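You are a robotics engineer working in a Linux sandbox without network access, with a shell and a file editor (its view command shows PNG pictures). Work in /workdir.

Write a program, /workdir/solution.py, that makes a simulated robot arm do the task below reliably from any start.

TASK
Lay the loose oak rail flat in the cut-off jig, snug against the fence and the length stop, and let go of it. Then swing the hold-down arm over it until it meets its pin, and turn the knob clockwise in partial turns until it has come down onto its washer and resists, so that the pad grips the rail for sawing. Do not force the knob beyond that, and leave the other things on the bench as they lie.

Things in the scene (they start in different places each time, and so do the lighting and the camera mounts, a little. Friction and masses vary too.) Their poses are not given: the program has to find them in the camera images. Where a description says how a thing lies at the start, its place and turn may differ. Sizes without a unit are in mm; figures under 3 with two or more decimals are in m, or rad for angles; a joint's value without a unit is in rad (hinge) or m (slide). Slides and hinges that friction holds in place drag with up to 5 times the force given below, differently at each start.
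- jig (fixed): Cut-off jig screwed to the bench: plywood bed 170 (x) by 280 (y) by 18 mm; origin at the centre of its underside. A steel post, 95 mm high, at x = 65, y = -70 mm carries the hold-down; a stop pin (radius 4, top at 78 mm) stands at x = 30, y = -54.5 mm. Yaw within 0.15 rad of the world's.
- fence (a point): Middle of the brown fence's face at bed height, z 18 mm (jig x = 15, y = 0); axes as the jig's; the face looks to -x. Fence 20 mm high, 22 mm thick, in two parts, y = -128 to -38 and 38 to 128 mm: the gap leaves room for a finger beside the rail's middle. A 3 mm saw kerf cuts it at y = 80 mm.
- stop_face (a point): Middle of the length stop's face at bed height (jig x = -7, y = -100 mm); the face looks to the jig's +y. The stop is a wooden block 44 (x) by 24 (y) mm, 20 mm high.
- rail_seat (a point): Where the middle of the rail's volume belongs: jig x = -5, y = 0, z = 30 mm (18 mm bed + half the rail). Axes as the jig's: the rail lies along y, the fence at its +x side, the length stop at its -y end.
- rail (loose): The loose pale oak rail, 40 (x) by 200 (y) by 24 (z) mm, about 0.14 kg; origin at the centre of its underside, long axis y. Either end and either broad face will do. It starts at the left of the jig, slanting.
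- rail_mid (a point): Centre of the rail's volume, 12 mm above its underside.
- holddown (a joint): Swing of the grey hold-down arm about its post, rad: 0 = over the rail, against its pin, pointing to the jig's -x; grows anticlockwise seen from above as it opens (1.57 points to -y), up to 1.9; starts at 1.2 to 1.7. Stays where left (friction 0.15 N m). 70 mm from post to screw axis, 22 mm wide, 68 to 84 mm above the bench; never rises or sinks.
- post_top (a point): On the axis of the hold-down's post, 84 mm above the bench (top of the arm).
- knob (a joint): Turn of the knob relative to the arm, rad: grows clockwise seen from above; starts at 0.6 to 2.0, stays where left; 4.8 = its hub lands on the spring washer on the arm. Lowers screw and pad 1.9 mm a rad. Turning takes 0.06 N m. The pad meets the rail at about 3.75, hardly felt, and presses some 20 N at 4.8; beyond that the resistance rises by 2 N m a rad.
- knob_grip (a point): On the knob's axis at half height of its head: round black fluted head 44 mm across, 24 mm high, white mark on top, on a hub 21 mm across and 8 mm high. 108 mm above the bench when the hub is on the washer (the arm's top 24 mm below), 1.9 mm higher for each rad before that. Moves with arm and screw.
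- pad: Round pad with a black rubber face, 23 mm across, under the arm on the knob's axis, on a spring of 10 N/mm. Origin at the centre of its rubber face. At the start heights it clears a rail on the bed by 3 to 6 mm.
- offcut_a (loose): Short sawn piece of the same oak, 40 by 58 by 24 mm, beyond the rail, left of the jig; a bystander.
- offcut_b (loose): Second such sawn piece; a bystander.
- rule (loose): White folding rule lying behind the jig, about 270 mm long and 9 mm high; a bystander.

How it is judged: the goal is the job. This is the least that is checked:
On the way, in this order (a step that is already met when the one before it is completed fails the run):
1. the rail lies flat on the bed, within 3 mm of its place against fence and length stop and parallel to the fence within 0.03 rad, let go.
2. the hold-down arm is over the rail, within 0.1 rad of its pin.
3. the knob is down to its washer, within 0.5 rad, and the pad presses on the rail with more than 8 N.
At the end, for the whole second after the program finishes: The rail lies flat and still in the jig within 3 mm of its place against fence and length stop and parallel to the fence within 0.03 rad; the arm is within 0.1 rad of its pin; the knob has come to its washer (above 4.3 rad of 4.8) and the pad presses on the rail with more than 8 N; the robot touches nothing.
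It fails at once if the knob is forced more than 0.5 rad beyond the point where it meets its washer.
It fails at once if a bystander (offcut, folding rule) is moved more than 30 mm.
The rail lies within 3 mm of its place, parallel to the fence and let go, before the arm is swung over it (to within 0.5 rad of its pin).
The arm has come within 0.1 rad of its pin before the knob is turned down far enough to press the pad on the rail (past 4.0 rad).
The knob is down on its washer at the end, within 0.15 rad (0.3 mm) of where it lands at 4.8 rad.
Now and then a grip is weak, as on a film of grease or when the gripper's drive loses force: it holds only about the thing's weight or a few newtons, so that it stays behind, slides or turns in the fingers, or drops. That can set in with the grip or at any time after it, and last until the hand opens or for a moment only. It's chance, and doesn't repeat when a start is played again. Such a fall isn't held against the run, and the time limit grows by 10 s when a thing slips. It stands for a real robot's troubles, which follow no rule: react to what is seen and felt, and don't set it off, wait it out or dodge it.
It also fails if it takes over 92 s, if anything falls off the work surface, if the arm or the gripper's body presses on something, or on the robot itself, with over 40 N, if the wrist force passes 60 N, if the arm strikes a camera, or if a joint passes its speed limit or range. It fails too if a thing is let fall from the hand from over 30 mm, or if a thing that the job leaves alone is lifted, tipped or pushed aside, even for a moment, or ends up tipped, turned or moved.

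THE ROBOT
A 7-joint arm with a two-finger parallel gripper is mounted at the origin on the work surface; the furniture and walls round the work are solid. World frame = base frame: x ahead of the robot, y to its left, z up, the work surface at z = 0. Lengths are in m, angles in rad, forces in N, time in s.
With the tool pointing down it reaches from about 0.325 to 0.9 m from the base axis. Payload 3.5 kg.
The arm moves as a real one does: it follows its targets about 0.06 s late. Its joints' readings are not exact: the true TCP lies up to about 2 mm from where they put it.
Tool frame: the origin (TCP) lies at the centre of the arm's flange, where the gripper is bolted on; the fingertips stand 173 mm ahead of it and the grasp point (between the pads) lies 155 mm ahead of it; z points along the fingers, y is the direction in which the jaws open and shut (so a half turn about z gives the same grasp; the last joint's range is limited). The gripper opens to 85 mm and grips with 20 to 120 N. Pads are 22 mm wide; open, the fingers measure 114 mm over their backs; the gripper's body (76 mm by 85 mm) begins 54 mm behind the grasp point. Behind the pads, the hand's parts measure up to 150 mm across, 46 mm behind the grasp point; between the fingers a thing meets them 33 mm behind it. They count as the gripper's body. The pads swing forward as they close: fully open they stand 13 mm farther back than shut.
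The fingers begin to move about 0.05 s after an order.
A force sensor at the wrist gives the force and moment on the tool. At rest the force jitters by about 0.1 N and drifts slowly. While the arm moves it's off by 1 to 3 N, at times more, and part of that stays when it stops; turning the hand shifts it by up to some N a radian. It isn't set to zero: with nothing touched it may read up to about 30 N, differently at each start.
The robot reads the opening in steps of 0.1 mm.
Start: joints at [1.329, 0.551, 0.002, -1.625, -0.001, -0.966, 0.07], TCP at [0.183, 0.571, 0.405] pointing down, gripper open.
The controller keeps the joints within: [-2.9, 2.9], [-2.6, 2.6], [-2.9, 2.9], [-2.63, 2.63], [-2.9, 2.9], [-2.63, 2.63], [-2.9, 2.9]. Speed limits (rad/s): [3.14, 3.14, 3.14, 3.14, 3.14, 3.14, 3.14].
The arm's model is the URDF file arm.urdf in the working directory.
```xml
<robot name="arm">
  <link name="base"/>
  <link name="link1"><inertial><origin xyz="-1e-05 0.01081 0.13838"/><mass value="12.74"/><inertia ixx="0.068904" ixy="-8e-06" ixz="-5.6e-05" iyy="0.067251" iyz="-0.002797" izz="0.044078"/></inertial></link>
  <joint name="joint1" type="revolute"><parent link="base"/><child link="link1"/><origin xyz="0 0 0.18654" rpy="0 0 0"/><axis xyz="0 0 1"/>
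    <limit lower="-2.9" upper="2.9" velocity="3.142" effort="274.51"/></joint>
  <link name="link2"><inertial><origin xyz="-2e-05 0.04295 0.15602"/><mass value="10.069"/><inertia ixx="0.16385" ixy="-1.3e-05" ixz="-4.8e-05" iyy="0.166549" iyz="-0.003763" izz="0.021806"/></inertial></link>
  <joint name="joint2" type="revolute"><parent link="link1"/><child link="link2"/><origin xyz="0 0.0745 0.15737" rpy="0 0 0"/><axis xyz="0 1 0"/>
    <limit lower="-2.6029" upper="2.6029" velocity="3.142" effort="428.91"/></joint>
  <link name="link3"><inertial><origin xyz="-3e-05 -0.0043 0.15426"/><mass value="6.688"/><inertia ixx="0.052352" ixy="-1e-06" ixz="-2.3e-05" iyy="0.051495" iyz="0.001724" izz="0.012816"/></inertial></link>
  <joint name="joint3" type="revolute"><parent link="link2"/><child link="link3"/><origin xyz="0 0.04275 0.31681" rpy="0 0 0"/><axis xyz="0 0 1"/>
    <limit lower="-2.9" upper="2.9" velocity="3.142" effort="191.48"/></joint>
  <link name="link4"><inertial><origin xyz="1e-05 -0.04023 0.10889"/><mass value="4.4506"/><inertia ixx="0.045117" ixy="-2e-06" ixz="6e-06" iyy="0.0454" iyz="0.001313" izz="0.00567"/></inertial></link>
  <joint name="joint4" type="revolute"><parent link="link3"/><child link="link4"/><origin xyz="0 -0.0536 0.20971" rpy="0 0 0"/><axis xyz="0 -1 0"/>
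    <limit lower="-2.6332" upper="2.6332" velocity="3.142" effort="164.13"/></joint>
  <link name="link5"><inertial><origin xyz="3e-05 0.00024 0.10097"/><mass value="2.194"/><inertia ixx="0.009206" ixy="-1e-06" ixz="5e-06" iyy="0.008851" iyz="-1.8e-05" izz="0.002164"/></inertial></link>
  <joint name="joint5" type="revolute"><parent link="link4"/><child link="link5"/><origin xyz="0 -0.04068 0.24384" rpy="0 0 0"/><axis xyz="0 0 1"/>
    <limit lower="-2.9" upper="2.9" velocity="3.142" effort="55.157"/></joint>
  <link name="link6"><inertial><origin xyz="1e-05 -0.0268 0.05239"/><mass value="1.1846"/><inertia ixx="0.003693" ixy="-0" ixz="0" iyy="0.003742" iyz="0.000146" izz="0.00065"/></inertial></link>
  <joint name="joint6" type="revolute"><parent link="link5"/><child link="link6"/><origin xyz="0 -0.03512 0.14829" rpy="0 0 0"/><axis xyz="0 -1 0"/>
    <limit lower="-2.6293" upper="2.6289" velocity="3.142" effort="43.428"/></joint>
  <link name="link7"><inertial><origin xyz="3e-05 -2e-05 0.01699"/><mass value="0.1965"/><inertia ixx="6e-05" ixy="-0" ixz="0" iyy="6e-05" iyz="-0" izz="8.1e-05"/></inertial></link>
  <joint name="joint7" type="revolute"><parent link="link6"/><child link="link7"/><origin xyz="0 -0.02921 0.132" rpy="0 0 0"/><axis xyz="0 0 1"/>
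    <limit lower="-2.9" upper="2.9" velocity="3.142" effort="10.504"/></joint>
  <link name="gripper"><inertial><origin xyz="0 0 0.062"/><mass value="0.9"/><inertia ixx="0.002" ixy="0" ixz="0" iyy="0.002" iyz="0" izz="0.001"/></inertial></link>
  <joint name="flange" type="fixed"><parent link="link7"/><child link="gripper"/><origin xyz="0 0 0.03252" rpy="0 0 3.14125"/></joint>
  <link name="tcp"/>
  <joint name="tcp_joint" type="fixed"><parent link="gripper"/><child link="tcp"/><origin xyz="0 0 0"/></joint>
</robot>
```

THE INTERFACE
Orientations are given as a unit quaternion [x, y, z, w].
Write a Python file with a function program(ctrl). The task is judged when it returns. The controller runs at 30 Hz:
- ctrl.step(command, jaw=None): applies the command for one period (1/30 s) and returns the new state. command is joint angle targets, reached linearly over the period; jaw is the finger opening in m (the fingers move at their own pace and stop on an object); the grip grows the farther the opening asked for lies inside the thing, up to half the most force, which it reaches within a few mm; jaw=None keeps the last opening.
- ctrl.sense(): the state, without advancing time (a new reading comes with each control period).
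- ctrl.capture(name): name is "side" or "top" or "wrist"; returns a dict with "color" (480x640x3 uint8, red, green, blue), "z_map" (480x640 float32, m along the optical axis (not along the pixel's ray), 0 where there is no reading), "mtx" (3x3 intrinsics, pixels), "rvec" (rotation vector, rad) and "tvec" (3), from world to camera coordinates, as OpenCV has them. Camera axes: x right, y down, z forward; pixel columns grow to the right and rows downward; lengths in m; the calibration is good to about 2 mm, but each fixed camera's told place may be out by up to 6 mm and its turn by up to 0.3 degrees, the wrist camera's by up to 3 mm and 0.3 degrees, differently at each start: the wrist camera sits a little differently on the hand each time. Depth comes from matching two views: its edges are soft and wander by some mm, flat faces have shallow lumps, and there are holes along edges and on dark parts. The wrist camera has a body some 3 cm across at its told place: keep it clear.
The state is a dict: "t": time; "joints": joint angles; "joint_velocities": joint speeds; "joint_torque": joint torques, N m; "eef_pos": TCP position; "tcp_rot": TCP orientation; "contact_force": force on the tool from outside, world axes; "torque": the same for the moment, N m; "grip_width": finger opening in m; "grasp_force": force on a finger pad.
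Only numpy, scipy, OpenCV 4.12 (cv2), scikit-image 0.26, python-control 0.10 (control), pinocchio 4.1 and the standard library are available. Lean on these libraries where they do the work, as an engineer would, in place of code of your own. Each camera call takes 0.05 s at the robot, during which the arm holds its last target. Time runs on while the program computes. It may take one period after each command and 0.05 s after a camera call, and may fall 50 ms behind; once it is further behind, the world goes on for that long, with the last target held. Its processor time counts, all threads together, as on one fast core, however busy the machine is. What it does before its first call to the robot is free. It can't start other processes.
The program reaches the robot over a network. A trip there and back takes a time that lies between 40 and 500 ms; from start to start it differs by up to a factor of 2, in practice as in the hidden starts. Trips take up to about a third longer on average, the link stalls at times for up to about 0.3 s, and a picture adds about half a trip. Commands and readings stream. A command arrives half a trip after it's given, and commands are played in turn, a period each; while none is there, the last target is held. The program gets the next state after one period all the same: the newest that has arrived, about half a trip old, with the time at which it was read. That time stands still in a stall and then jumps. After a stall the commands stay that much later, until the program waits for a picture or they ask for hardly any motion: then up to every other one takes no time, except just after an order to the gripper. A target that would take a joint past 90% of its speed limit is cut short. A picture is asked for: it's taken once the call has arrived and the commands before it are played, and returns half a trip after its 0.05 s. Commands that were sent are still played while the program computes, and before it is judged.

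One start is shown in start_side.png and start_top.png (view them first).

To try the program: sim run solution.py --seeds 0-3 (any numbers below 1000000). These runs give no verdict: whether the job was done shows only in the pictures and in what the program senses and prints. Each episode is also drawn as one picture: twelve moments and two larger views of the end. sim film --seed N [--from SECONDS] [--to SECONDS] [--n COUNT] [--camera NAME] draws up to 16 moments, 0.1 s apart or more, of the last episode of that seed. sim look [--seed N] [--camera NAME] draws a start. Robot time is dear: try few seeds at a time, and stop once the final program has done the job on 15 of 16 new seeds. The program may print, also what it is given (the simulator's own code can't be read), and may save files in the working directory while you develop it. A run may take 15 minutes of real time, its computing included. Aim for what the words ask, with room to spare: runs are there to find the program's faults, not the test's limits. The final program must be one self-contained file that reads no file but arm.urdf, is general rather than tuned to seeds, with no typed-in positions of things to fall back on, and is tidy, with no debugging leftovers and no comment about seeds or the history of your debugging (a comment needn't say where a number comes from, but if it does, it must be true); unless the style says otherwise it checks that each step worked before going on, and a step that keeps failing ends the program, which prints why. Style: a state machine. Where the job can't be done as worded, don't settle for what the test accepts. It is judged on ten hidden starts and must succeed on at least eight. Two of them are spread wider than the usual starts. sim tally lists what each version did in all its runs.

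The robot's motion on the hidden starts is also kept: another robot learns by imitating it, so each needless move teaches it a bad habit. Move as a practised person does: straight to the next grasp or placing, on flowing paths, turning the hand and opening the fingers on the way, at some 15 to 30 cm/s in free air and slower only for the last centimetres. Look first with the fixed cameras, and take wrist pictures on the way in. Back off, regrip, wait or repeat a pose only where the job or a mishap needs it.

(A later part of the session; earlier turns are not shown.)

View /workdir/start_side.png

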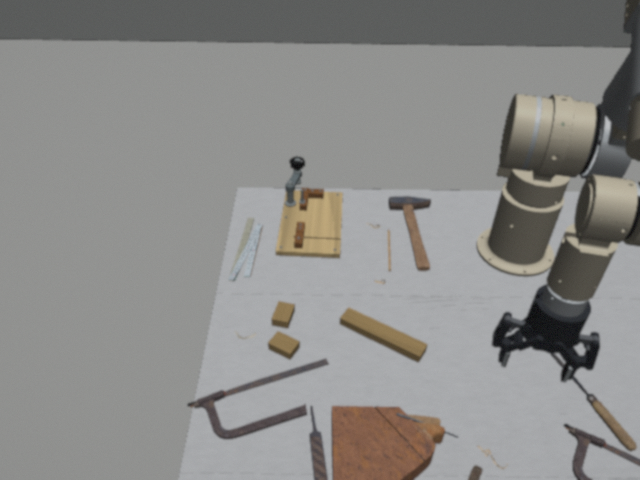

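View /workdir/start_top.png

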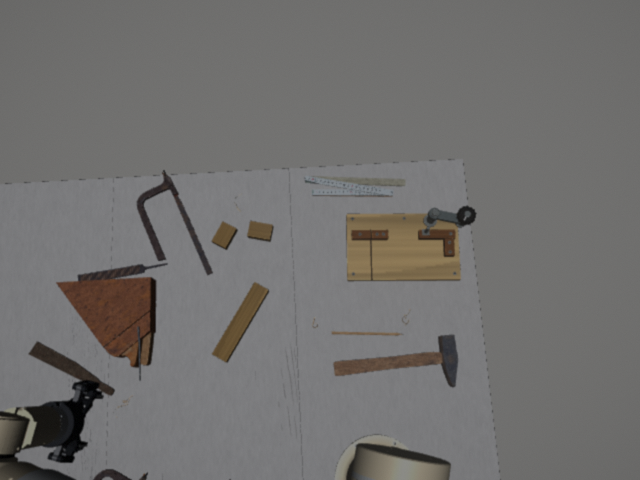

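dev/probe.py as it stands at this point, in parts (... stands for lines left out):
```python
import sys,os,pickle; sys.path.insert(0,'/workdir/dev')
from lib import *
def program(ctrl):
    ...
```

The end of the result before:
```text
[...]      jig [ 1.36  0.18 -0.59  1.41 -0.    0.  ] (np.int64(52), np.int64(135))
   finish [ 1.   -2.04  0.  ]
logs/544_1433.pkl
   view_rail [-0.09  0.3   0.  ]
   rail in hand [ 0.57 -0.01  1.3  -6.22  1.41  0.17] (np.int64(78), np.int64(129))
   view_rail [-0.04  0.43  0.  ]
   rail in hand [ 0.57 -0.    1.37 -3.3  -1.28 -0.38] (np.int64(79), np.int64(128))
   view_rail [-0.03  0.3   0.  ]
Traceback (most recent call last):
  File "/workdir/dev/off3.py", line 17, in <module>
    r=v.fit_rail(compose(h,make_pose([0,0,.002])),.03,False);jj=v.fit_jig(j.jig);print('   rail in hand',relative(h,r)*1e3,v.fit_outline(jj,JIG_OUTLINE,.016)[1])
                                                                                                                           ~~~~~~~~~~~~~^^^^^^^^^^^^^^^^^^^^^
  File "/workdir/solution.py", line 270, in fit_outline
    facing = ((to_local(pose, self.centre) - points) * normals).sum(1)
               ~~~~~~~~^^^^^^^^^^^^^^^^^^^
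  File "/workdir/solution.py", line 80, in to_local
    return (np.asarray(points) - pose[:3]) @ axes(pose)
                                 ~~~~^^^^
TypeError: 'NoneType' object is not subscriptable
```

```bash
cd /workdir; cat > dev/ed5.py <<'E'
s=open('solution.py').read()
def rep(a,b):
    global s
    assert a in s,a
    s=s.replace(a,b)
rep('''        if self.seated(rail):
            return self.view_holddown
''','''        near_seat = np.linalg.norm(to_local(self.jig, rail[:3]) - SEAT) < 0.01
        if near_seat and self.update_jig(view) and self.rail_seated(view):
            return self.view_holddown
''')
rep('''        jig = view.fit_jig(self.jig)
        if jig is not None:
            self.jig = jig
        if held''','''        jig_seen = self.update_jig(view)
        if held''')
rep('''        if jig is None:
            return self.retry(self.view_jig''','''        if not jig_seen:
            return self.retry(self.view_jig''')
rep('''        jig = view.fit_jig(self.jig)
        self.report(f"jig change {relative(self.jig, jig) * 1000}")
        if jig is not None:
            self.jig = jig
''','''        self.update_jig(view)
''')
i=s.index('    def seated(');j=s.index('    # ---- hold-down');s=s[:i]+s[j:]
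i=s.index('    def rail_seated(');j=s.index('    def view_holddown');s=s[:i]+s[j:]
rep('''    # ---- rail
''','''    def update_jig(self, view):
        jig = view.fit_jig(self.jig)
        if jig is not None:
            self.jig = jig
        return jig is not None

    def rail_seated(self, view):
        seat = compose(self.jig, make_pose(SEAT))
        rail = view.fit_rail(seat, 0.02, need_end=False)
        if rail is None:
            return False
        error = relative(seat, rail)
        self.report(f"seat {error * 1000}")
        return abs(error[:3]).max() < 0.0018 and abs(error[3]) < 0.015 and tilt(error) < 0.04

    # ---- rail
''')
rep("self.jig = view.fit_jig(self.jig)\n        self.rail_seated(view)","self.update_jig(view)\n        self.rail_seated(view)")
open('solution.py','w').write(s)
E
python dev/ed5.py; mkdir -p old; mv logs/* old/; sim run dev/wrap.py --seeds 8-11 | tee out.txt; python dev/plot.py $(grep LOG out.txt | awk '{print $2}' | head -2)
```

View /workdir/pics/a.png

```text
seed 8: ran (21.53 s, 0.23 s of it while the program computed)
  peaks (forces smoothed over 0.04 s; joint_speed as a share of its limit): {'wrist_N': 24.7, 'joint_speed': 0.6}
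  printed:
      5.8 s  slip [-0.3 -0.  -0.5  1.2  0.2  0.3] in hand [ 0.  0.  2.  0. -0.  0.]
      8.5 s  felt True [ 6.7 -5.7 -1.5  0.  -0.   0. ]
     10.1 s  seat [ 0.5  0.3  0.  -5.1  0.1 -2.4]
     10.1 s  knob [  47.8 -138.   126.6] r 70.10 swing 1.323 turn 1.420 hand [  3.3  -0.2 -50.8]
     13.5 s  pin True at -0.154 drag 4.0
     13.8 s  knob [ -5.8 -69.6 126.4] r 70.77 swing -0.006 turn 1.421 hand [10.3 -1.8  5.1]
     17.1 s  knob [ -5.4 -69.4 123.2] r 70.44 swing -0.008 turn 3.105 hand [-0.3  0.3  5.3]
     19.0 s  resisted at 4.835
     20.2 s  knob [ -5.  -70.2 120.3] r 69.97 swing 0.003 turn 4.802 hand [ -1.5   1.1 -54.5]
     20.2 s  seat [ 0.5  0.   0.1 -5.4 15.2  2.4]
     20.2 s  done: arm at 0.003 rad, knob at 4.80 rad
    LOG 565_1764
seed 9: ran (20.19 s, 0.24 s of it while the program computed)
  peaks (forces smoothed over 0.04 s; joint_speed as a share of its limit): {'wrist_N': 22.15, 'joint_speed': 0.6}
  printed:
      6.0 s  slip [ 0.9 -0.  -0.5 -1.2  0.1  4.3] in hand [0. 0. 2. 0. 0. 0.]
      8.3 s  felt True [ 5.8 -5.9 -1.3  0.  -0.   0. ]
      9.9 s  seat [-0.2  0.   0.1  1.   0.5  2.5]
      9.9 s  knob [  49.9 -139.1  125.6] r 70.72 swing 1.356 turn 1.580 hand [  6.1  -0.2 -51.1]
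     12.9 s  pin True at -0.149 drag 11.8
     13.1 s  knob [ -6.1 -71.3 126.1] r 71.13 swing 0.018 turn 1.601 hand [11.  -1.7  5.9]
     16.0 s  knob [ -6.7 -71.1 123. ] r 71.75 swing 0.016 turn 3.197 hand [-0.3 -1.   5.9]
     17.9 s  resisted at 4.841
     18.8 s  knob [ -6.9 -70.1 119.7] r 71.94 swing 0.002 turn 4.800 hand [  0.1   0.2 -54.6]
     18.8 s  done: arm at 0.002 rad, knob at 4.80 rad
    LOG 565_1768
seed 10: ran (19.72 s, 0.23 s of it while the program computed)
  peaks (forces smoothed over 0.04 s; joint_speed as a share of its limit): {'wrist_N': 20.17, 'joint_speed': 0.6}
  printed:
      5.5 s  slip [-0.  -0.  -0.3  0.   5.1  1.3] in hand [ 0.  0.  2.  0. -0.  0.]
      8.0 s  felt True [ 7.1 -5.9 -1.5  0.  -0.   0. ]
      9.6 s  seat [ 0.   0.4  0.  -1.1  4.6 -0.8]
      9.6 s  knob [  44.7 -137.3  125.8] r 70.25 swing 1.278 turn 1.649 hand [  4.6   0.1 -51. ]
     12.4 s  pin True at -0.069 drag 3.4
     12.5 s  knob [ -4.7 -69.9 126. ] r 69.72 swing -0.001 turn 1.648 hand [4.6 0.2 5.1]
     15.6 s  knob [ -4.6 -69.8 123. ] r 69.58 swing -0.003 turn 3.217 hand [-0.6 -0.4  5.1]
     17.4 s  resisted at 4.819
     18.3 s  knob [ -3.9 -70.1 119.9] r 68.85 swing 0.002 turn 4.801 hand [ -1.2   0.5 -55.1]
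     18.3 s  seat [-0.2 -0.   0.   0.6 -7.7 -1.9]
     18.3 s  done: arm at 0.002 rad, knob at 4.80 rad
    LOG 521_1769
seed 11: ran (20.11 s, 0.23 s of it while the program computed)
  peaks (forces smoothed over 0.04 s; joint_speed as a share of its limit): {'wrist_N': 18.72, 'joint_speed': 0.6}
  printed:
      5.4 s  slip [ 0.1 -0.  -0.8 -1.9 -3.1 -1.9] in hand [0. 0. 2. 0. 0. 0.]
      7.9 s  felt True [ 6.3 -5.3 -2.   0.   0.   0. ]
      9.5 s  seat [ 0.8  0.7 -0.1  0.6 -6.2 -4.2]
      9.5 s  knob [  62.  -139.9  126.7] r 70.01 swing 1.528 turn 1.307 hand [  2.4  -0.1 -50.8]
     12.5 s  pin True at -0.106 drag 7.0
     12.6 s  knob [ -6.3 -69.8 126.6] r 71.34 swing -0.003 turn 1.308 hand [ 7.2 -1.7  5. ]
     16.0 s  knob [ -6.4 -69.6 123.3] r 71.38 swing -0.005 turn 3.052 hand [ 0.1 -0.1  5. ]
     17.8 s  resisted at 4.825
     18.7 s  knob [ -6.1 -69.5 120.3] r 71.07 swing -0.007 turn 4.794 hand [ -0.6   0.5 -54.9]
     18.7 s  seat [-0.2 -0.   0.1 -0.7 12.2  2.7]
     18.7 s  done: arm at -0.007 rad, knob at 4.79 rad
    LOG 498_1767
seed 8 drawn, picture: /workdir/pics/film_21_8.png
seed 9 drawn, picture: /workdir/pics/film_21_9.png
seed 10 drawn, picture: /workdir/pics/film_21_10.png
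seed 11 drawn, picture: /workdir/pics/film_21_11.png
4 run
```

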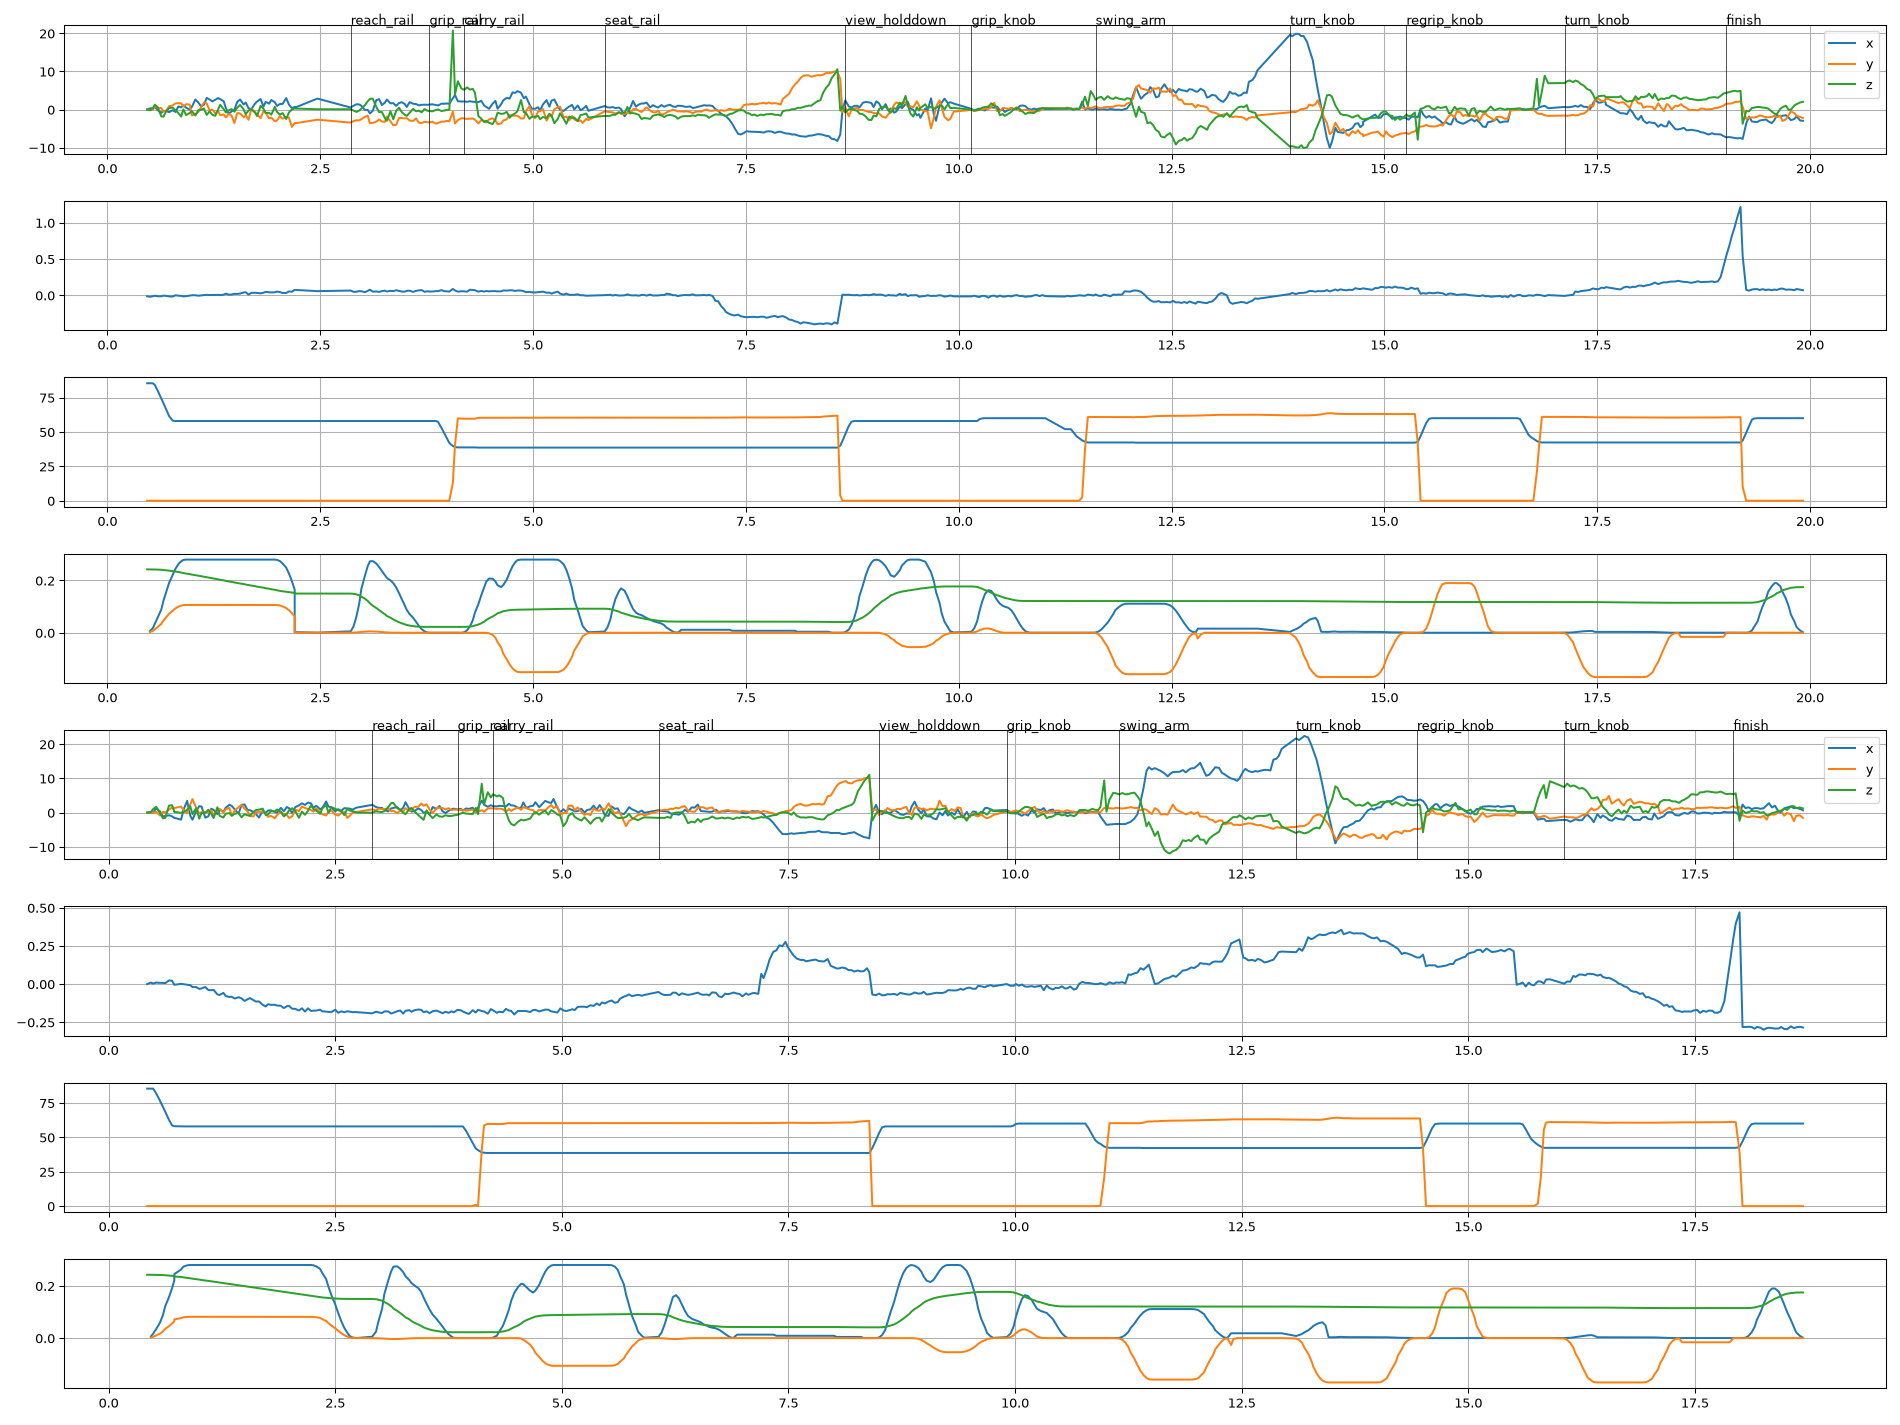

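```bash
cd /workdir; python - <<'E'
import pickle,numpy as np,cv2
L,P=pickle.load(open('logs/565_1764.pkl','rb'))
print([p[3] for p in P])
cv2.imwrite('pics/b.png',np.vstack([np.hstack([P[k][1]['color'][...,::-1] for k in ks]) for ks in ((3,4),(5,7))]))
E
```

View /workdir/pics/b.png

View /workdir/pics/film_21_8.png

```text
['', 'survey', 'view_rail', 'view_jig', 'view_holddown', 'turn_knob', 'turn_knob', 'finish']
```

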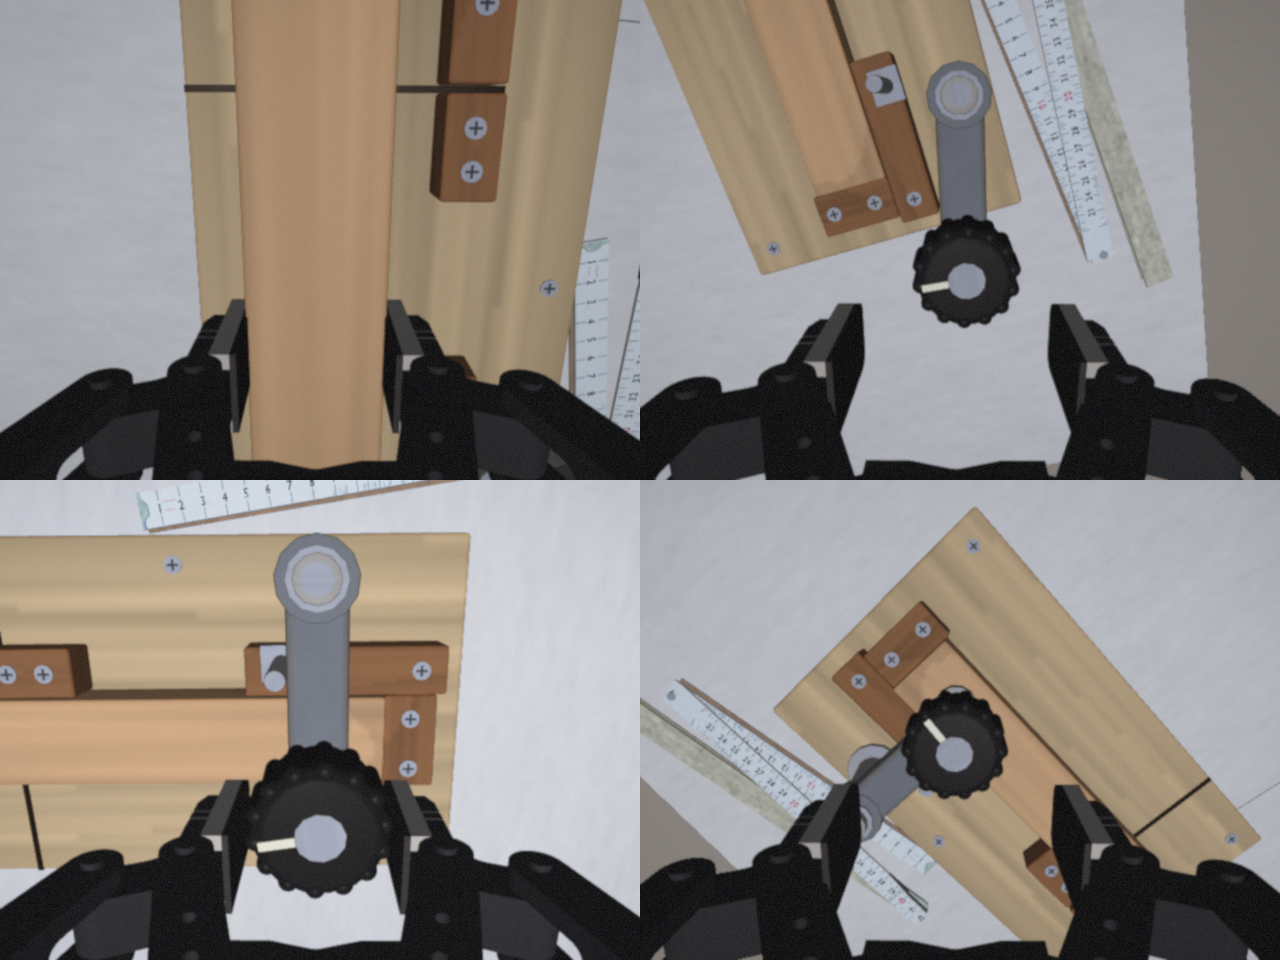

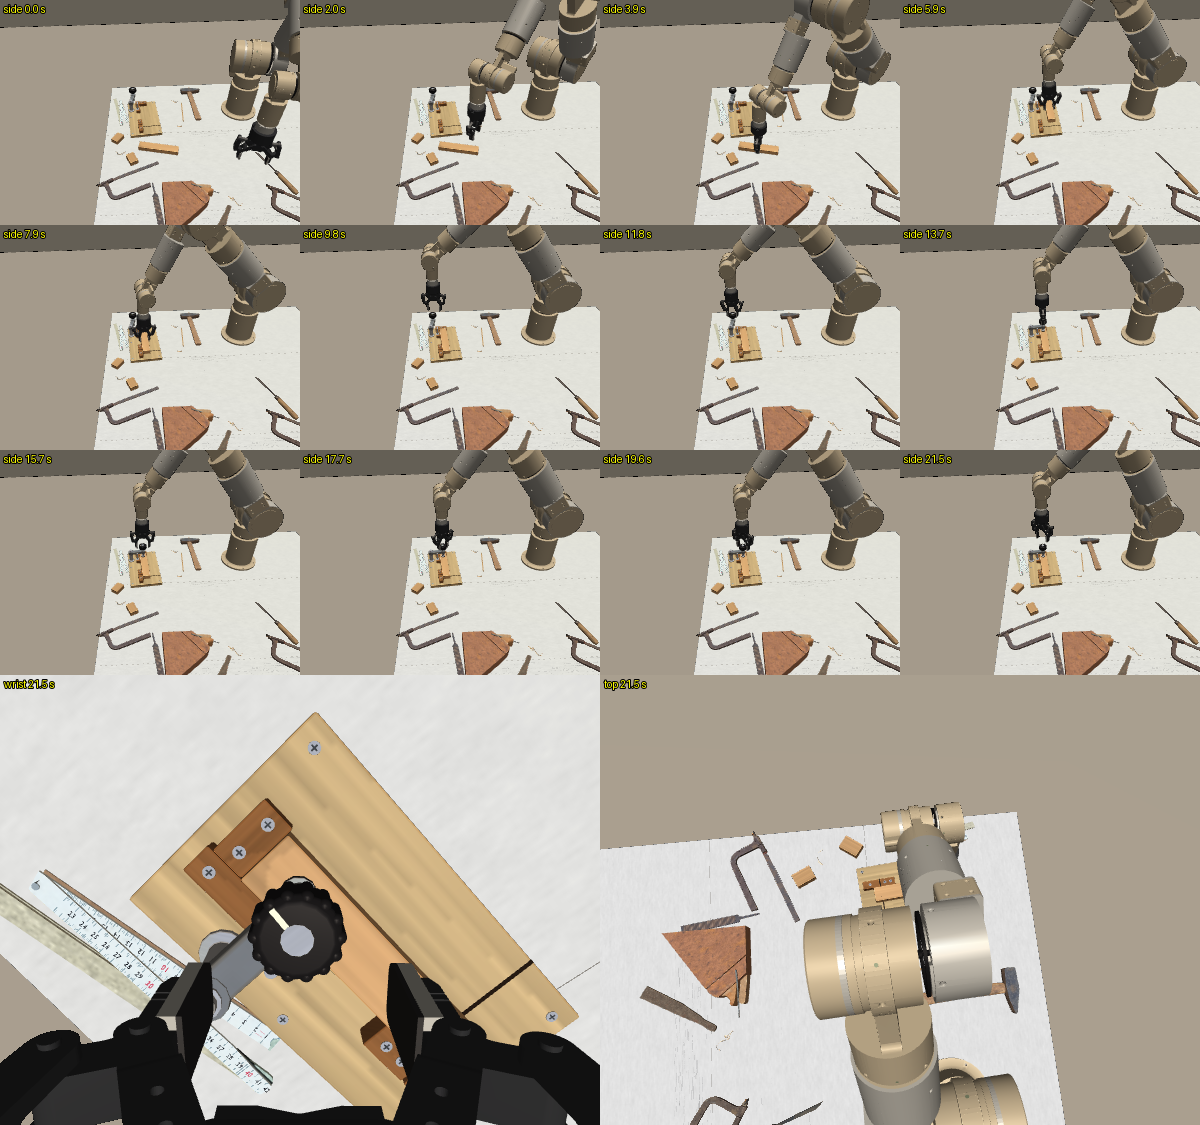

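```bash
cd /workdir; cat > dev/ed6.py <<'E'
s=open('solution.py').read()
def sub(a,b,new):
    global s
    i=s.index(a);j=s.index(b,i);s=s[:i]+new+s[j:]
def rep(a,b):
    global s
    assert a in s,a
    s=s.replace(a,b)
sub('    def touch(','    def capture(','''    def creep(self, overrun, motion):
        """The next stride of a slow search along `motion` (a unit change of pose), sized so that the
        hand goes about `overrun` past a contact before knowing of it, also when the link is late."""
        if not self.fresh:
            return 0.0
        behind = (self.pose - self.measured_pose(self.pose[3])) @ motion
        return overrun / self.lag * DT * (1 if behind < 1.1 * overrun else 0.2)

    def touch(self, direction, least, most, overrun, threshold):
        """Creep with a held thing until something resists; False if nothing does within `most`.
        Short of `least`, rubbing is the likelier cause, and it takes twice the force to stop."""
        start, before, motion = self.pose, self.wrench()[:3], np.r_[direction, 0, 0, 0]
        distance, waited = 0.0, 0.0
        while (before - self.wrench()[:3]) @ direction < threshold * (2 if distance < least else 1):
            if waited > self.lag or not self.holding:
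                return False
            waited += DT * (self.fresh and distance >= most)
            distance = min(distance + self.creep(overrun, motion), most)
            self.step(start + distance * motion)
        return True

''')
rep('''    def measured_pose(''','''    @property
    def holding(self):
        """Whether something keeps the fingers from shutting as far as they were asked to."""
        return self.width > self.jaw + GRIP_BITE / 2

    def measured_pose(''')
rep("size - 0.010","size - GRIP_BITE")
rep("FIRM_GRIP = 40.0 ","GRIP_BITE = 0.010                   # how far inside a thing the fingers are sent\nFIRM_GRIP = 40.0 ")
rep("JIG_OUTLINE, 0.016)","JIG_OUTLINE, 0.020)")
sub('class Job:','def program(','''class Job:
    """Each state is a method that does one step, checks it and returns the next state.

    survey > view_rail > reach_rail > grip_rail > carry_rail > view_jig > seat_rail >
    view_holddown > reach_knob > grip_knob > swing_arm > turn_knob (> wind_back > grip_knob >
    turn_knob) > finish.  Mishaps lead back, by way of set_rail_down if need be, to a view.
    """

    def __init__(self, ctrl):
        self.arm = Arm(ctrl)
        self.setbacks = Counter()
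        self.jig = None             # pose of the jig
        self.rail = None            # pose of the rail's top face
        self.searches = 0           # how many times the search for a lost rail has been widened
        self.grasp = None           # hand pose for the rail
        self.opening = RAIL_CLEAR   # opening with which the fingers pass round it
        self.in_hand = None         # pose of the rail in the hand
        self.knob = None            # middle of the knob's top
        self.swing = None           # angle of the hold-down arm
        self.turn = None            # angle of the knob, once its mark has been read
        self.at_pin = False

    def run(self):
        self.arm.measure_mount()
        state, visits = self.survey, Counter()
        while state is not None:
            visits[state.__name__] += 1
            if visits[state.__name__] > 10:
                raise Failure(f"the step {state.__name__} keeps coming up without progress")
            state = state()

    def report(self, text):
        print(f"{self.arm.state['t']:5.1f} s  {text}")

    def retry(self, state, reason):
        self.report(reason)
        self.setbacks[reason] += 1
        if self.setbacks[reason] > RETRIES:
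            raise Failure(f"{reason}, {RETRIES + 1} times")
        return state

    def update_jig(self, view):
        jig = view.fit_jig(self.jig)
        if jig is not None:
            self.jig = jig
        return jig is not None

    # ---- rail

    def survey(self):
        """Find jig, knob and rail roughly with a fixed camera: the top one, failing that the side one."""
        view = View(self.arm.capture(("top", "side")[sum(self.setbacks.values()) % 2]), 1)
        view.level_on_bench()
        self.jig = view.find_jig()
        if self.jig is None:
            return self.retry(self.survey, "the fixed camera does not show the jig")
        self.knob = view.find_knob(self.jig)
        if self.knob is None:
            return self.retry(self.survey, "the fixed camera does not show the knob")
        self.swing = self.swing_at(self.knob)
        left_of_jig = to_world(self.jig, [-0.08, 0.30, 0])
        self.rail = view.find_rail(left_of_jig, 0.32, np.arange(0, np.pi, 0.07), self.jig)
        if self.rail is None:
            return self.retry(self.survey, "the fixed camera does not show the rail")
        return self.view_rail

    def reachable(self, rail):
        """The rail's pose, end for end if that suits the jig's heading or the wrist's range better."""
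        yaw = self.jig[3] + wrap(rail[3] - self.jig[3], np.pi)
        wrist = self.arm.wrist_angle(make_pose(rail[:3], yaw))
        if abs(wrist) > WRIST_RANGE - 0.1:
            yaw += np.pi * np.sign(wrist)
        return np.r_[rail[:3], yaw, rail[4:] * np.sign(np.cos(yaw - rail[3]))]

    def view_rail(self):
        """Come in over the rail, measure it with the wrist camera and choose the grasp."""
        arm = self.arm
        guess = self.reachable(self.rail)
        over = make_pose([*guess[:2], 0.15 + 0.04 * self.searches], guess[3])
        arm.jaw = self.opening
        if arm.pose[2] < 0.14:
            arm.move((np.r_[arm.pose[:2], 0.14, arm.pose[3:]], SPEED), (over, SPEED))
        else:
            arm.move((over, SPEED), blend=0.5)
        view = arm.look()
        if self.searches:
            guess = view.find_rail(guess, 0.26, np.arange(0, np.pi, 0.05), self.jig)
        else:
            guess = view.find_rail(guess, 0.14, guess[3] + np.arange(-0.12, 0.13, 0.03), self.jig)
        rail = None if guess is None else view.fit_rail(guess, 0.025)
        if rail is None:
            self.rail = self.rail if guess is None else guess
            self.searches += 1
            return self.retry(self.view_rail, "the wrist camera does not show the rail")
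        self.rail, self.searches = self.reachable(rail), 0
        near_seat = np.linalg.norm(to_local(self.jig, rail[:3]) - SEAT) < 0.01
        if near_seat and self.update_jig(view) and self.rail_seated(view):
            return self.view_holddown
        if tilt(rail) < 0.03:
            self.rail[4:] = 0
        self.grasp, self.opening = self.choose_grasp(view)
        return self.reach_rail

    def choose_grasp(self, view):
        """The grasp nearest the rail's middle where the hand has room: (pose, opening)."""
        if tilt(self.rail) > 0.6:
            raise Failure("the rail lies too steeply to be gripped")
        x, y, z = to_local(self.rail, view.points).T
        beside = (z > -RAIL_HEIGHT) & (z < 0.09) & (abs(x) > RAIL_WIDTH / 2 + 0.004) & (abs(x) < 0.08)
        x, y, z = abs(x[beside]), y[beside], z[beside]
        for along in (0, 0.008, -0.008, 0.016, -0.016, 0.03, -0.03, 0.045, -0.045, 0.06, -0.06):
            for depth in (RAIL_GRIP_DEPTH, RAIL_GRIP_DEPTH - 0.006):
                for opening in (RAIL_CLEAR, RAIL_CLEAR - 0.008):
                    height = z + depth + TIP_DEPTH          # above the fingertips
                    half_span = np.interp(height, (0, 0.012, 0.06), (opening / 2 + 0.011, opening / 2 + 0.018, 0.08))
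                    half_thickness = np.interp(height, (0.03, 0.065), (0.017, 0.045))
                    if np.count_nonzero((height > -0.001) & (x < half_span) & (abs(y - along) < half_thickness)) < 8:
                        return compose(self.rail, make_pose([0, along, -depth])), opening
        raise Failure("there is no room for the fingers beside the rail")

    def reach_rail(self):
        self.arm.jaw = self.opening
        self.arm.move((compose(self.grasp, make_pose([0, 0, 0.06])), SPEED),
                      (compose(self.grasp, make_pose([0, 0, 0.015])), 0.2), (self.grasp, NEAR_SPEED), blend=0.3)
        self.in_hand = relative(self.grasp, self.rail)
        return self.grip_rail

    def grip_rail(self):
        arm = self.arm
        if arm.grip(RAIL_WIDTH):
            return self.carry_rail
        between_fingers = abs(arm.width - RAIL_WIDTH) < 0.004
        arm.release(self.opening)
        return self.retry(self.grip_rail if between_fingers else self.view_rail, "the grip on the rail did not hold")

    def lose_rail(self):
        self.rail = self.rail_at(self.arm.measured_pose(self.arm.pose[3]))
        self.searches = 1
        return self.retry(self.view_rail, "the rail slipped out of the fingers")

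    def rail_at(self, hand):
        return make_pose(to_world(hand, self.in_hand[:3]), hand[3])

    def hand_for(self, from_seat):
        """Hand pose that puts the held rail this far from its seat, square to the jig."""
        return compose(compose(self.jig, make_pose(SEAT + from_seat)), relative(self.in_hand, np.zeros(6)))

    def carry_rail(self):
        """Bring the rail over the open part of the bed, where it does not hide the fence."""
        arm = self.arm
        hover = self.hand_for([-0.028, 0.012, 0.052])
        lift = np.r_[arm.pose[:2], max(hover[2] - 0.005, arm.pose[2] + 0.05), arm.pose[3:]]
        if not arm.move((lift, 0.22), (hover, SPEED), halt=lambda: not arm.holding):
            return self.lose_rail()
        return self.view_jig

    def view_jig(self):
        """Measure the jig, and the rail in the fingers, in one picture."""
        arm = self.arm
        view = arm.look(empty_hand=False)
        if not arm.holding:
            return self.lose_rail()
        jig_seen = self.update_jig(view)
        held = view.fit_rail(compose(view.hand, self.in_hand), 0.03, need_end=False)
        if held is None:
            return self.retry(self.set_rail_down, "the rail is slipping in the fingers")
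        _, along, height, _, _, roll = relative(view.hand, held)     # the pads fix the other three
        if arm.squeeze < FIRM_GRIP or abs(roll) > 0.05 or self.in_hand[2] - height > 0.005:
            return self.retry(self.set_rail_down, "the rail is slipping in the fingers")
        self.in_hand = np.array([0, along, height, 0, 0, roll if abs(roll) > 0.012 else 0])
        if abs(along) > 0.02:
            return self.retry(self.set_rail_down, "the rail is held too far from its middle for the fence's gap")
        if not jig_seen:
            return self.retry(self.view_jig, "the wrist camera does not show the jig")
        return self.seat_rail

    def seat_rail(self):
        """Lower the rail to just over the bed, feel for fence, stop and bed in turn, and let go."""
        arm = self.arm
        spot = self.hand_for([-0.003, 0.003, 0.0015])
        squeeze, load = arm.squeeze, arm.wrench()[2]
        if not arm.move((raised(spot, 0.024), 0.18), (raised(spot, 0.009), 0.07), (spot, 0.04), blend=0.27,
                        halt=lambda: abs(arm.squeeze - squeeze) > 2 or arm.wrench(1)[2] > load + 10):
            return self.retry(self.set_rail_down, "the rail is slipping in the fingers")
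        arm.settle()
        across, along, up = axes(self.jig).T
        felt = (arm.touch(across, least=0.003, most=0.010, overrun=0.0020, threshold=2.5)
                and arm.touch(-along, least=0.004, most=0.010, overrun=0.0014, threshold=5.0)
                and arm.touch(-up, least=0.0005, most=0.004, overrun=0.0008, threshold=4.0))
        self.let_go()
        return self.view_holddown if felt else self.retry(self.view_rail, "fence, stop or bed was not felt")

    def set_rail_down(self):
        """Feel the way down with a rail that may hang low in the fingers, to grip it afresh."""
        arm = self.arm
        floor = self.jig[2] + SEAT[2] - self.in_hand[2]
        level = np.r_[arm.pose[:2], min(arm.pose[2], floor + TIP_DEPTH + 0.010), arm.pose[3:]]
        load = arm.wrench()[2]
        arm.move((level, NEAR_SPEED), blend=0.2, halt=lambda: not arm.holding or arm.wrench(1)[2] > load + 10)
        arm.touch(np.array([0, 0, -1.0]), least=0, most=max(arm.pose[2] - floor + 0.001, 0), overrun=0.0014,
                  threshold=11.0 - (arm.wrench()[2] - load))
        if not arm.holding:
            return self.lose_rail()
        self.let_go()
        return self.view_rail

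    def let_go(self):
        self.arm.release(self.opening)
        self.rail = self.rail_at(self.arm.pose)

    def rail_seated(self, view):
        seat = compose(self.jig, make_pose(SEAT))
        rail = view.fit_rail(seat, 0.02, need_end=False)
        if rail is None:
            return False
        x, y, z, yaw, _, _ = error = relative(seat, rail)
        self.report(f"rail seen {-1000 * x:.1f} mm off the fence, {1000 * y:.1f} mm off the stop, {yaw:.3f} rad askew")
        return max(abs(x), abs(y), abs(z)) < 0.0018 and abs(yaw) < 0.015 and tilt(error) < 0.04

    # ---- hold-down

    def swing_at(self, knob):
        x, y, _ = POST - to_local(self.jig, knob)
        return np.arctan2(y, x)

    def knob_at(self, swing):
        """Middle of the knob's top for this angle of the arm."""
        height = self.knob[2] if self.turn is None else self.jig[2] + knob_top(self.turn)
        place = to_world(self.jig, POST - SWING_RADIUS * np.array([np.cos(swing), np.sin(swing), 0]))
        return np.r_[place[:2], height]

    def square_to_arm(self):
        """Hand yaw with the jaws across the hold-down arm and the camera over its post."""
        return self.jig[3] + self.swing - np.pi / 2

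    def read_knob(self, view, guess):
        """Update the knob's place and the two angles from a picture; False if it is not seen."""
        found = None if guess is None else view.fit_knob(guess)
        if found is None:
            return False
        self.knob, mark = found
        self.swing = self.swing_at(self.knob)
        turn = self.jig[3] + np.pi + self.swing - mark      # at 0 the mark points away from the post
        self.turn = wrap(turn - KNOB_DOWN / 2) + KNOB_DOWN / 2
        return True

    def view_holddown(self):
        """Rise over the knob; check the rail's seat and measure the hold-down."""
        arm = self.arm
        over = make_pose(self.knob_at(self.swing) + [0, 0, 0.05], self.square_to_arm())
        clear = np.r_[arm.pose[:2], max(arm.pose[2], over[2] - 0.025), arm.pose[3:]]
        arm.move((clear, SPEED), (over, SPEED))
        view = arm.look()
        self.update_jig(view)
        if self.turn is None and not self.rail_seated(view):
            return self.retry(self.view_rail, "the rail is not in its seat")
        if not self.read_knob(view, view.find_knob(self.jig)):
            return self.retry(self.view_holddown, "the wrist camera does not show the knob")
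        return self.reach_knob

    def reach_knob(self):
        grasp = make_pose(self.knob - [0, 0, KNOB_GRIP_DEPTH], self.square_to_arm())
        self.arm.jaw = KNOB_CLEAR
        self.arm.move((raised(grasp, 0.028), 0.2), (grasp, 0.1), blend=0.3)
        return self.grip_knob

    def grip_knob(self):
        arm = self.arm
        arm.settle()
        arm.tare()
        if arm.grip(KNOB_WIDTH):
            return self.turn_knob if self.at_pin and self.swing < AT_PIN else self.swing_arm
        if abs(arm.width - KNOB_WIDTH) > 0.004:
            return self.lose_knob("the fingers missed the knob")
        arm.release(KNOB_CLEAR)
        return self.retry(self.grip_knob, "the grip on the knob did not hold")

    def lose_knob(self, reason):
        self.arm.release(KNOB_CLEAR)
        return self.retry(self.view_holddown, reason)

    def swing_arm(self):
        """Lead the knob round the post, the hand turning with it, until the arm meets its pin."""
        arm = self.arm
        start, first, held = arm.pose, self.swing, arm.width
        offset = np.r_[start[:3] - self.knob_at(first), 0, 0, 0]

        def lead(swing):
            nonlocal offset
            offset = offset + arm.give_way(axes(arm.pose)[:, 1:].T)
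            arm.step(make_pose(self.knob_at(swing), start[3] + max(swing, 0) - max(first, 0)) + offset)
            self.swing = max(swing, 0)
            return arm.wrench()[:3] @ axes(arm.pose)[:, 0]

        drag = []
        for swing, in smooth_path([first, 0.0], [abs(first) / 1.6 + 1e-3], 0.4):
            drag.append(lead(swing))
            if drag[-1] > 30 or abs(arm.width - held) > 0.003:
                return self.lose_knob("the hold-down arm does not follow the hand")
        # The fingers give some mm under the drag, so the hand is past the pin when the arm meets it.
        running = np.mean(drag[-14:-2]) if first > 0.5 else MAX_SWING_DRAG
        onward = np.r_[axes(self.jig)[:, 1], 0, 0, 0]
        swing, self.at_pin = 0.0, False
        while swing > -0.22 and not self.at_pin and abs(arm.width - held) < 0.003:
            swing -= arm.creep(0.0022, onward) / SWING_RADIUS
            self.at_pin = lead(swing) > running + 4
        return self.turn_knob if self.at_pin else self.lose_knob("the pin was not felt")

    def turn_knob(self):
        """One partial turn; the last one ends slowly, when the washer is felt."""
        arm = self.arm
        if not self.read_knob(arm.look(empty_hand=False), self.knob_at(0)):
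            return self.lose_knob("the wrist camera does not show the knob")
        if self.swing >= AT_PIN:
            return self.lose_knob("the hold-down arm is short of its pin")
        self.report(f"arm at its pin ({self.swing:.3f} rad), knob at {self.turn:.2f} rad")
        left = KNOB_DOWN - self.turn
        room = WRIST_RANGE - arm.joints[6]
        last = left <= MAX_STROKE and left + 0.25 <= room
        stroke = max(left - 0.05, 0) if last else min(left / max(np.ceil(left / MAX_STROKE), 2), room)
        start, first, offset = arm.pose, self.turn, np.zeros(6)
        screw = np.array([0, 0, -KNOB_LEAD, -1, 0, 0])
        # The hand turns about the knob's axis, leaning a little towards the pin.
        centring = np.r_[(self.knob + 0.001 * axes(self.jig)[:, 1] - start[:3])[:2], 0, 0, 0, 0]

        def twist(angle):
            nonlocal offset
            offset = offset + arm.give_way(np.eye(3))
            arm.step(start + angle * screw + min(angle / 0.4, 1) * centring + offset)
            self.turn = first + angle
            return arm.wrench()[5]

        # The moment's zero wanders as the hand turns, so only a quick rise counts as resistance.
        moments = []
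        for angle, in smooth_path([0, stroke], [stroke / 1.7 + 1e-3], 0.4):
            moments.append(twist(angle))
            if moments[-1] > min(moments[-6:]) + 0.6:
                return self.lose_knob("the knob resists early")
        if not last:
            return self.wind_back
        moments = []
        while self.turn < KNOB_DOWN + 0.2:
            moments.append(twist(self.turn - first + arm.creep(0.024, screw)))
            if moments[-1] > min(moments[-20:]) + 0.15:
                self.report(f"the knob resists at {self.turn:.2f} rad")
                return self.finish
        self.read_knob(arm.look(empty_hand=False), self.knob_at(0))
        return self.retry(self.wind_back, "the knob slipped in the fingers")

    def wind_back(self):
        """Open, and turn the hand back as far as the next partial turn needs."""
        arm = self.arm
        arm.release(KNOB_CLEAR)
        needed = min(KNOB_DOWN - self.turn, MAX_STROKE) + 0.5
        back = max(needed - (WRIST_RANGE - arm.joints[6]), 0)
        height = self.knob_at(0)[2] - KNOB_GRIP_DEPTH
        arm.move((make_pose([*self.knob[:2], height], arm.pose[3] + back), NEAR_SPEED), blend=0.3)
        return self.grip_knob

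    def finish(self):
        """Let go, rise clear and check knob and arm."""
        arm = self.arm
        arm.release(KNOB_CLEAR)
        arm.move((raised(arm.pose, 0.06), 0.2))
        view = arm.look()
        if not self.read_knob(view, view.find_knob(self.jig)):
            return self.retry(self.view_holddown, "the wrist camera does not show the knob")
        if self.turn < KNOB_DOWN - 0.05 or self.swing >= AT_PIN:
            return self.retry(self.reach_knob, "the hold-down is not home")
        self.report(f"done: arm at {self.swing:.3f} rad, knob at {self.turn:.2f} rad")
        return None


''')
rep('''    def capture(''','''    def give_way(self, directions):
        """One period's yielding of the hand to the force on it along the given unit directions."""
        load = directions @ self.wrench()[:3]
        excess = (load - np.clip(load, -4, 4)) @ directions
        speed = np.clip(0.3 * excess / STIFFNESS / self.lag, -0.01, 0.01)
        return np.r_[speed * DT * self.fresh, 0, 0, 0]

    def capture(''')
rep('''    def find_rail(''','''    def level_on_bench(self):
        """Keep the points about the bench, with heights counted from the bench as it is seen."""
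        plane = fit_plane(self.points[abs(self.points[:, 2]) < 0.015][::20], (0.012, 0.005, 0.004))
        self.points = self.points[(self.points[:, 2] > -0.03) & (self.points[:, 2] < 0.15)]
        self.points[:, 2] -= self.points[:, :2] @ plane[:2] + plane[2]

    def find_jig(self):
        """Rough pose of the jig, sought all over the bench in front of the robot."""
        grid = HeightMap(self.points, (REACH / 2, 0.0), REACH / 2)
        score, xy, yaw = grid.match((grid.height > 0.011) & (grid.height < 0.045), BED, np.arange(-0.3, 0.31, 0.03))
        return make_pose([*xy, 0], yaw) if score > 0.6 else None

    def find_rail(''')
rep("GRASP_POINT = ","REACH = 0.9\nGRASP_POINT = ")
sub("OPEN_BED = ","POST = ","")
rep("RAIL_GRIP_DEPTH = ","RAIL_CLEAR = 0.058                  # opening with which the fingers pass round it\nRAIL_GRIP_DEPTH = ")
rep("MAX_SWING_DRAG = ","AT_PIN = 0.04                                   # largest angle that counts as against the pin\nMAX_SWING_DRAG = ")
rep("CELL = 0.004 ","RETRIES = 3                         # for each kind of mishap\nCELL = 0.004 ")
open('solution.py','w').write(s)
E
python dev/ed6.py
cat > dev/fault.py <<'E'
import sys,json; sys.path.insert(0,'/workdir/dev')
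import wrap
FAULTS=json.load(open('/workdir/dev/faults.json'))
class F(wrap.W):
    """Overrides the jaw order for a while, a given number of steps into a state's n-th visit."""
    n=0;last=None;seen=None;left=0
    def jaw(s,j):
        if s.seen is None: s.seen={}
        if s.name!=s.last: s.last=s.name;s.n=0;s.seen[s.name]=s.seen.get(s.name,0)+1
        s.n+=1
        for name,visit,at,dur,w in FAULTS:
            if name==s.name and s.seen[name]==visit and s.n==at: s.left=dur;s.w=w;print('  FAULT',name,at)
        if s.left>0 and j is not None and j<s.w: s.left-=1;return s.w
        s.left=0
        return j
def program(ctrl): wrap.program(ctrl,F)
E
echo '[["carry_rail",1,28,6,0.0402],["seat_rail",1,9,6,0.0402],["swing_arm",1,15,200,0.05],["turn_knob",2,15,200,0.046]]' > dev/faults.json; rm -f old/*; mv logs/* old; sim run dev/fault.py --seeds 12-13 | tee out.txt
```

```text
seed 12: ran (31.63 s, 0.53 s of it while the program computed)
  peaks (forces smoothed over 0.04 s; joint_speed as a share of its limit): {'wrist_N': 15.95, 'joint_speed': 0.75}
  printed:
      FAULT carry_rail 28
      4.6 s  the rail slipped out of the fingers
      5.5 s  the wrist camera does not show the rail
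      FAULT seat_rail 9
     10.4 s  the rail is slipping in the fingers
     10.7 s  the rail slipped out of the fingers
     11.6 s  rail seen -0.1 mm off the fence, 1.3 mm off the stop, -0.000 rad askew
     12.8 s  rail seen -0.1 mm off the fence, 1.7 mm off the stop, -0.000 rad askew
      FAULT swing_arm 15
     14.9 s  the hold-down arm does not follow the hand
     20.4 s  arm at its pin (0.007 rad), knob at 2.00 rad
     23.0 s  arm at its pin (0.009 rad), knob at 3.40 rad
      FAULT turn_knob 15
     25.8 s  the knob slipped in the fingers
     27.7 s  arm at its pin (0.008 rad), knob at 3.90 rad
     29.2 s  the knob resists at 4.84 rad
     30.2 s  done: arm at 0.002 rad, knob at 4.80 rad
    LOG 593_1892
seed 13: ran (36.61 s, 0.33 s of it while the program computed)
  peaks (forces smoothed over 0.04 s; joint_speed as a share of its limit): {'wrist_N': 18.89, 'joint_speed': 0.61}
  printed:
      FAULT carry_rail 28
      5.4 s  the rail slipped out of the fingers
      FAULT seat_rail 9
      9.9 s  the rail is slipping in the fingers
     11.6 s  rail seen 2.0 mm off the fence, 2.4 mm off the stop, 0.006 rad askew
     18.0 s  rail seen -0.9 mm off the fence, 0.2 mm off the stop, -0.013 rad askew
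      FAULT swing_arm 15
     19.9 s  the hold-down arm does not follow the hand
     24.0 s  arm at its pin (0.005 rad), knob at 0.82 rad
     27.4 s  arm at its pin (0.003 rad), knob at 2.80 rad
      FAULT turn_knob 15
     30.5 s  the knob slipped in the fingers
     32.6 s  arm at its pin (-0.005 rad), knob at 3.30 rad
     34.3 s  the knob resists at 4.82 rad
     35.2 s  done: arm at -0.012 rad, knob at 4.79 rad
    LOG 554_1891
seed 12 drawn, picture: /workdir/pics/film_23_12.png
seed 13 drawn, picture: /workdir/pics/film_23_13.png
2 run
```

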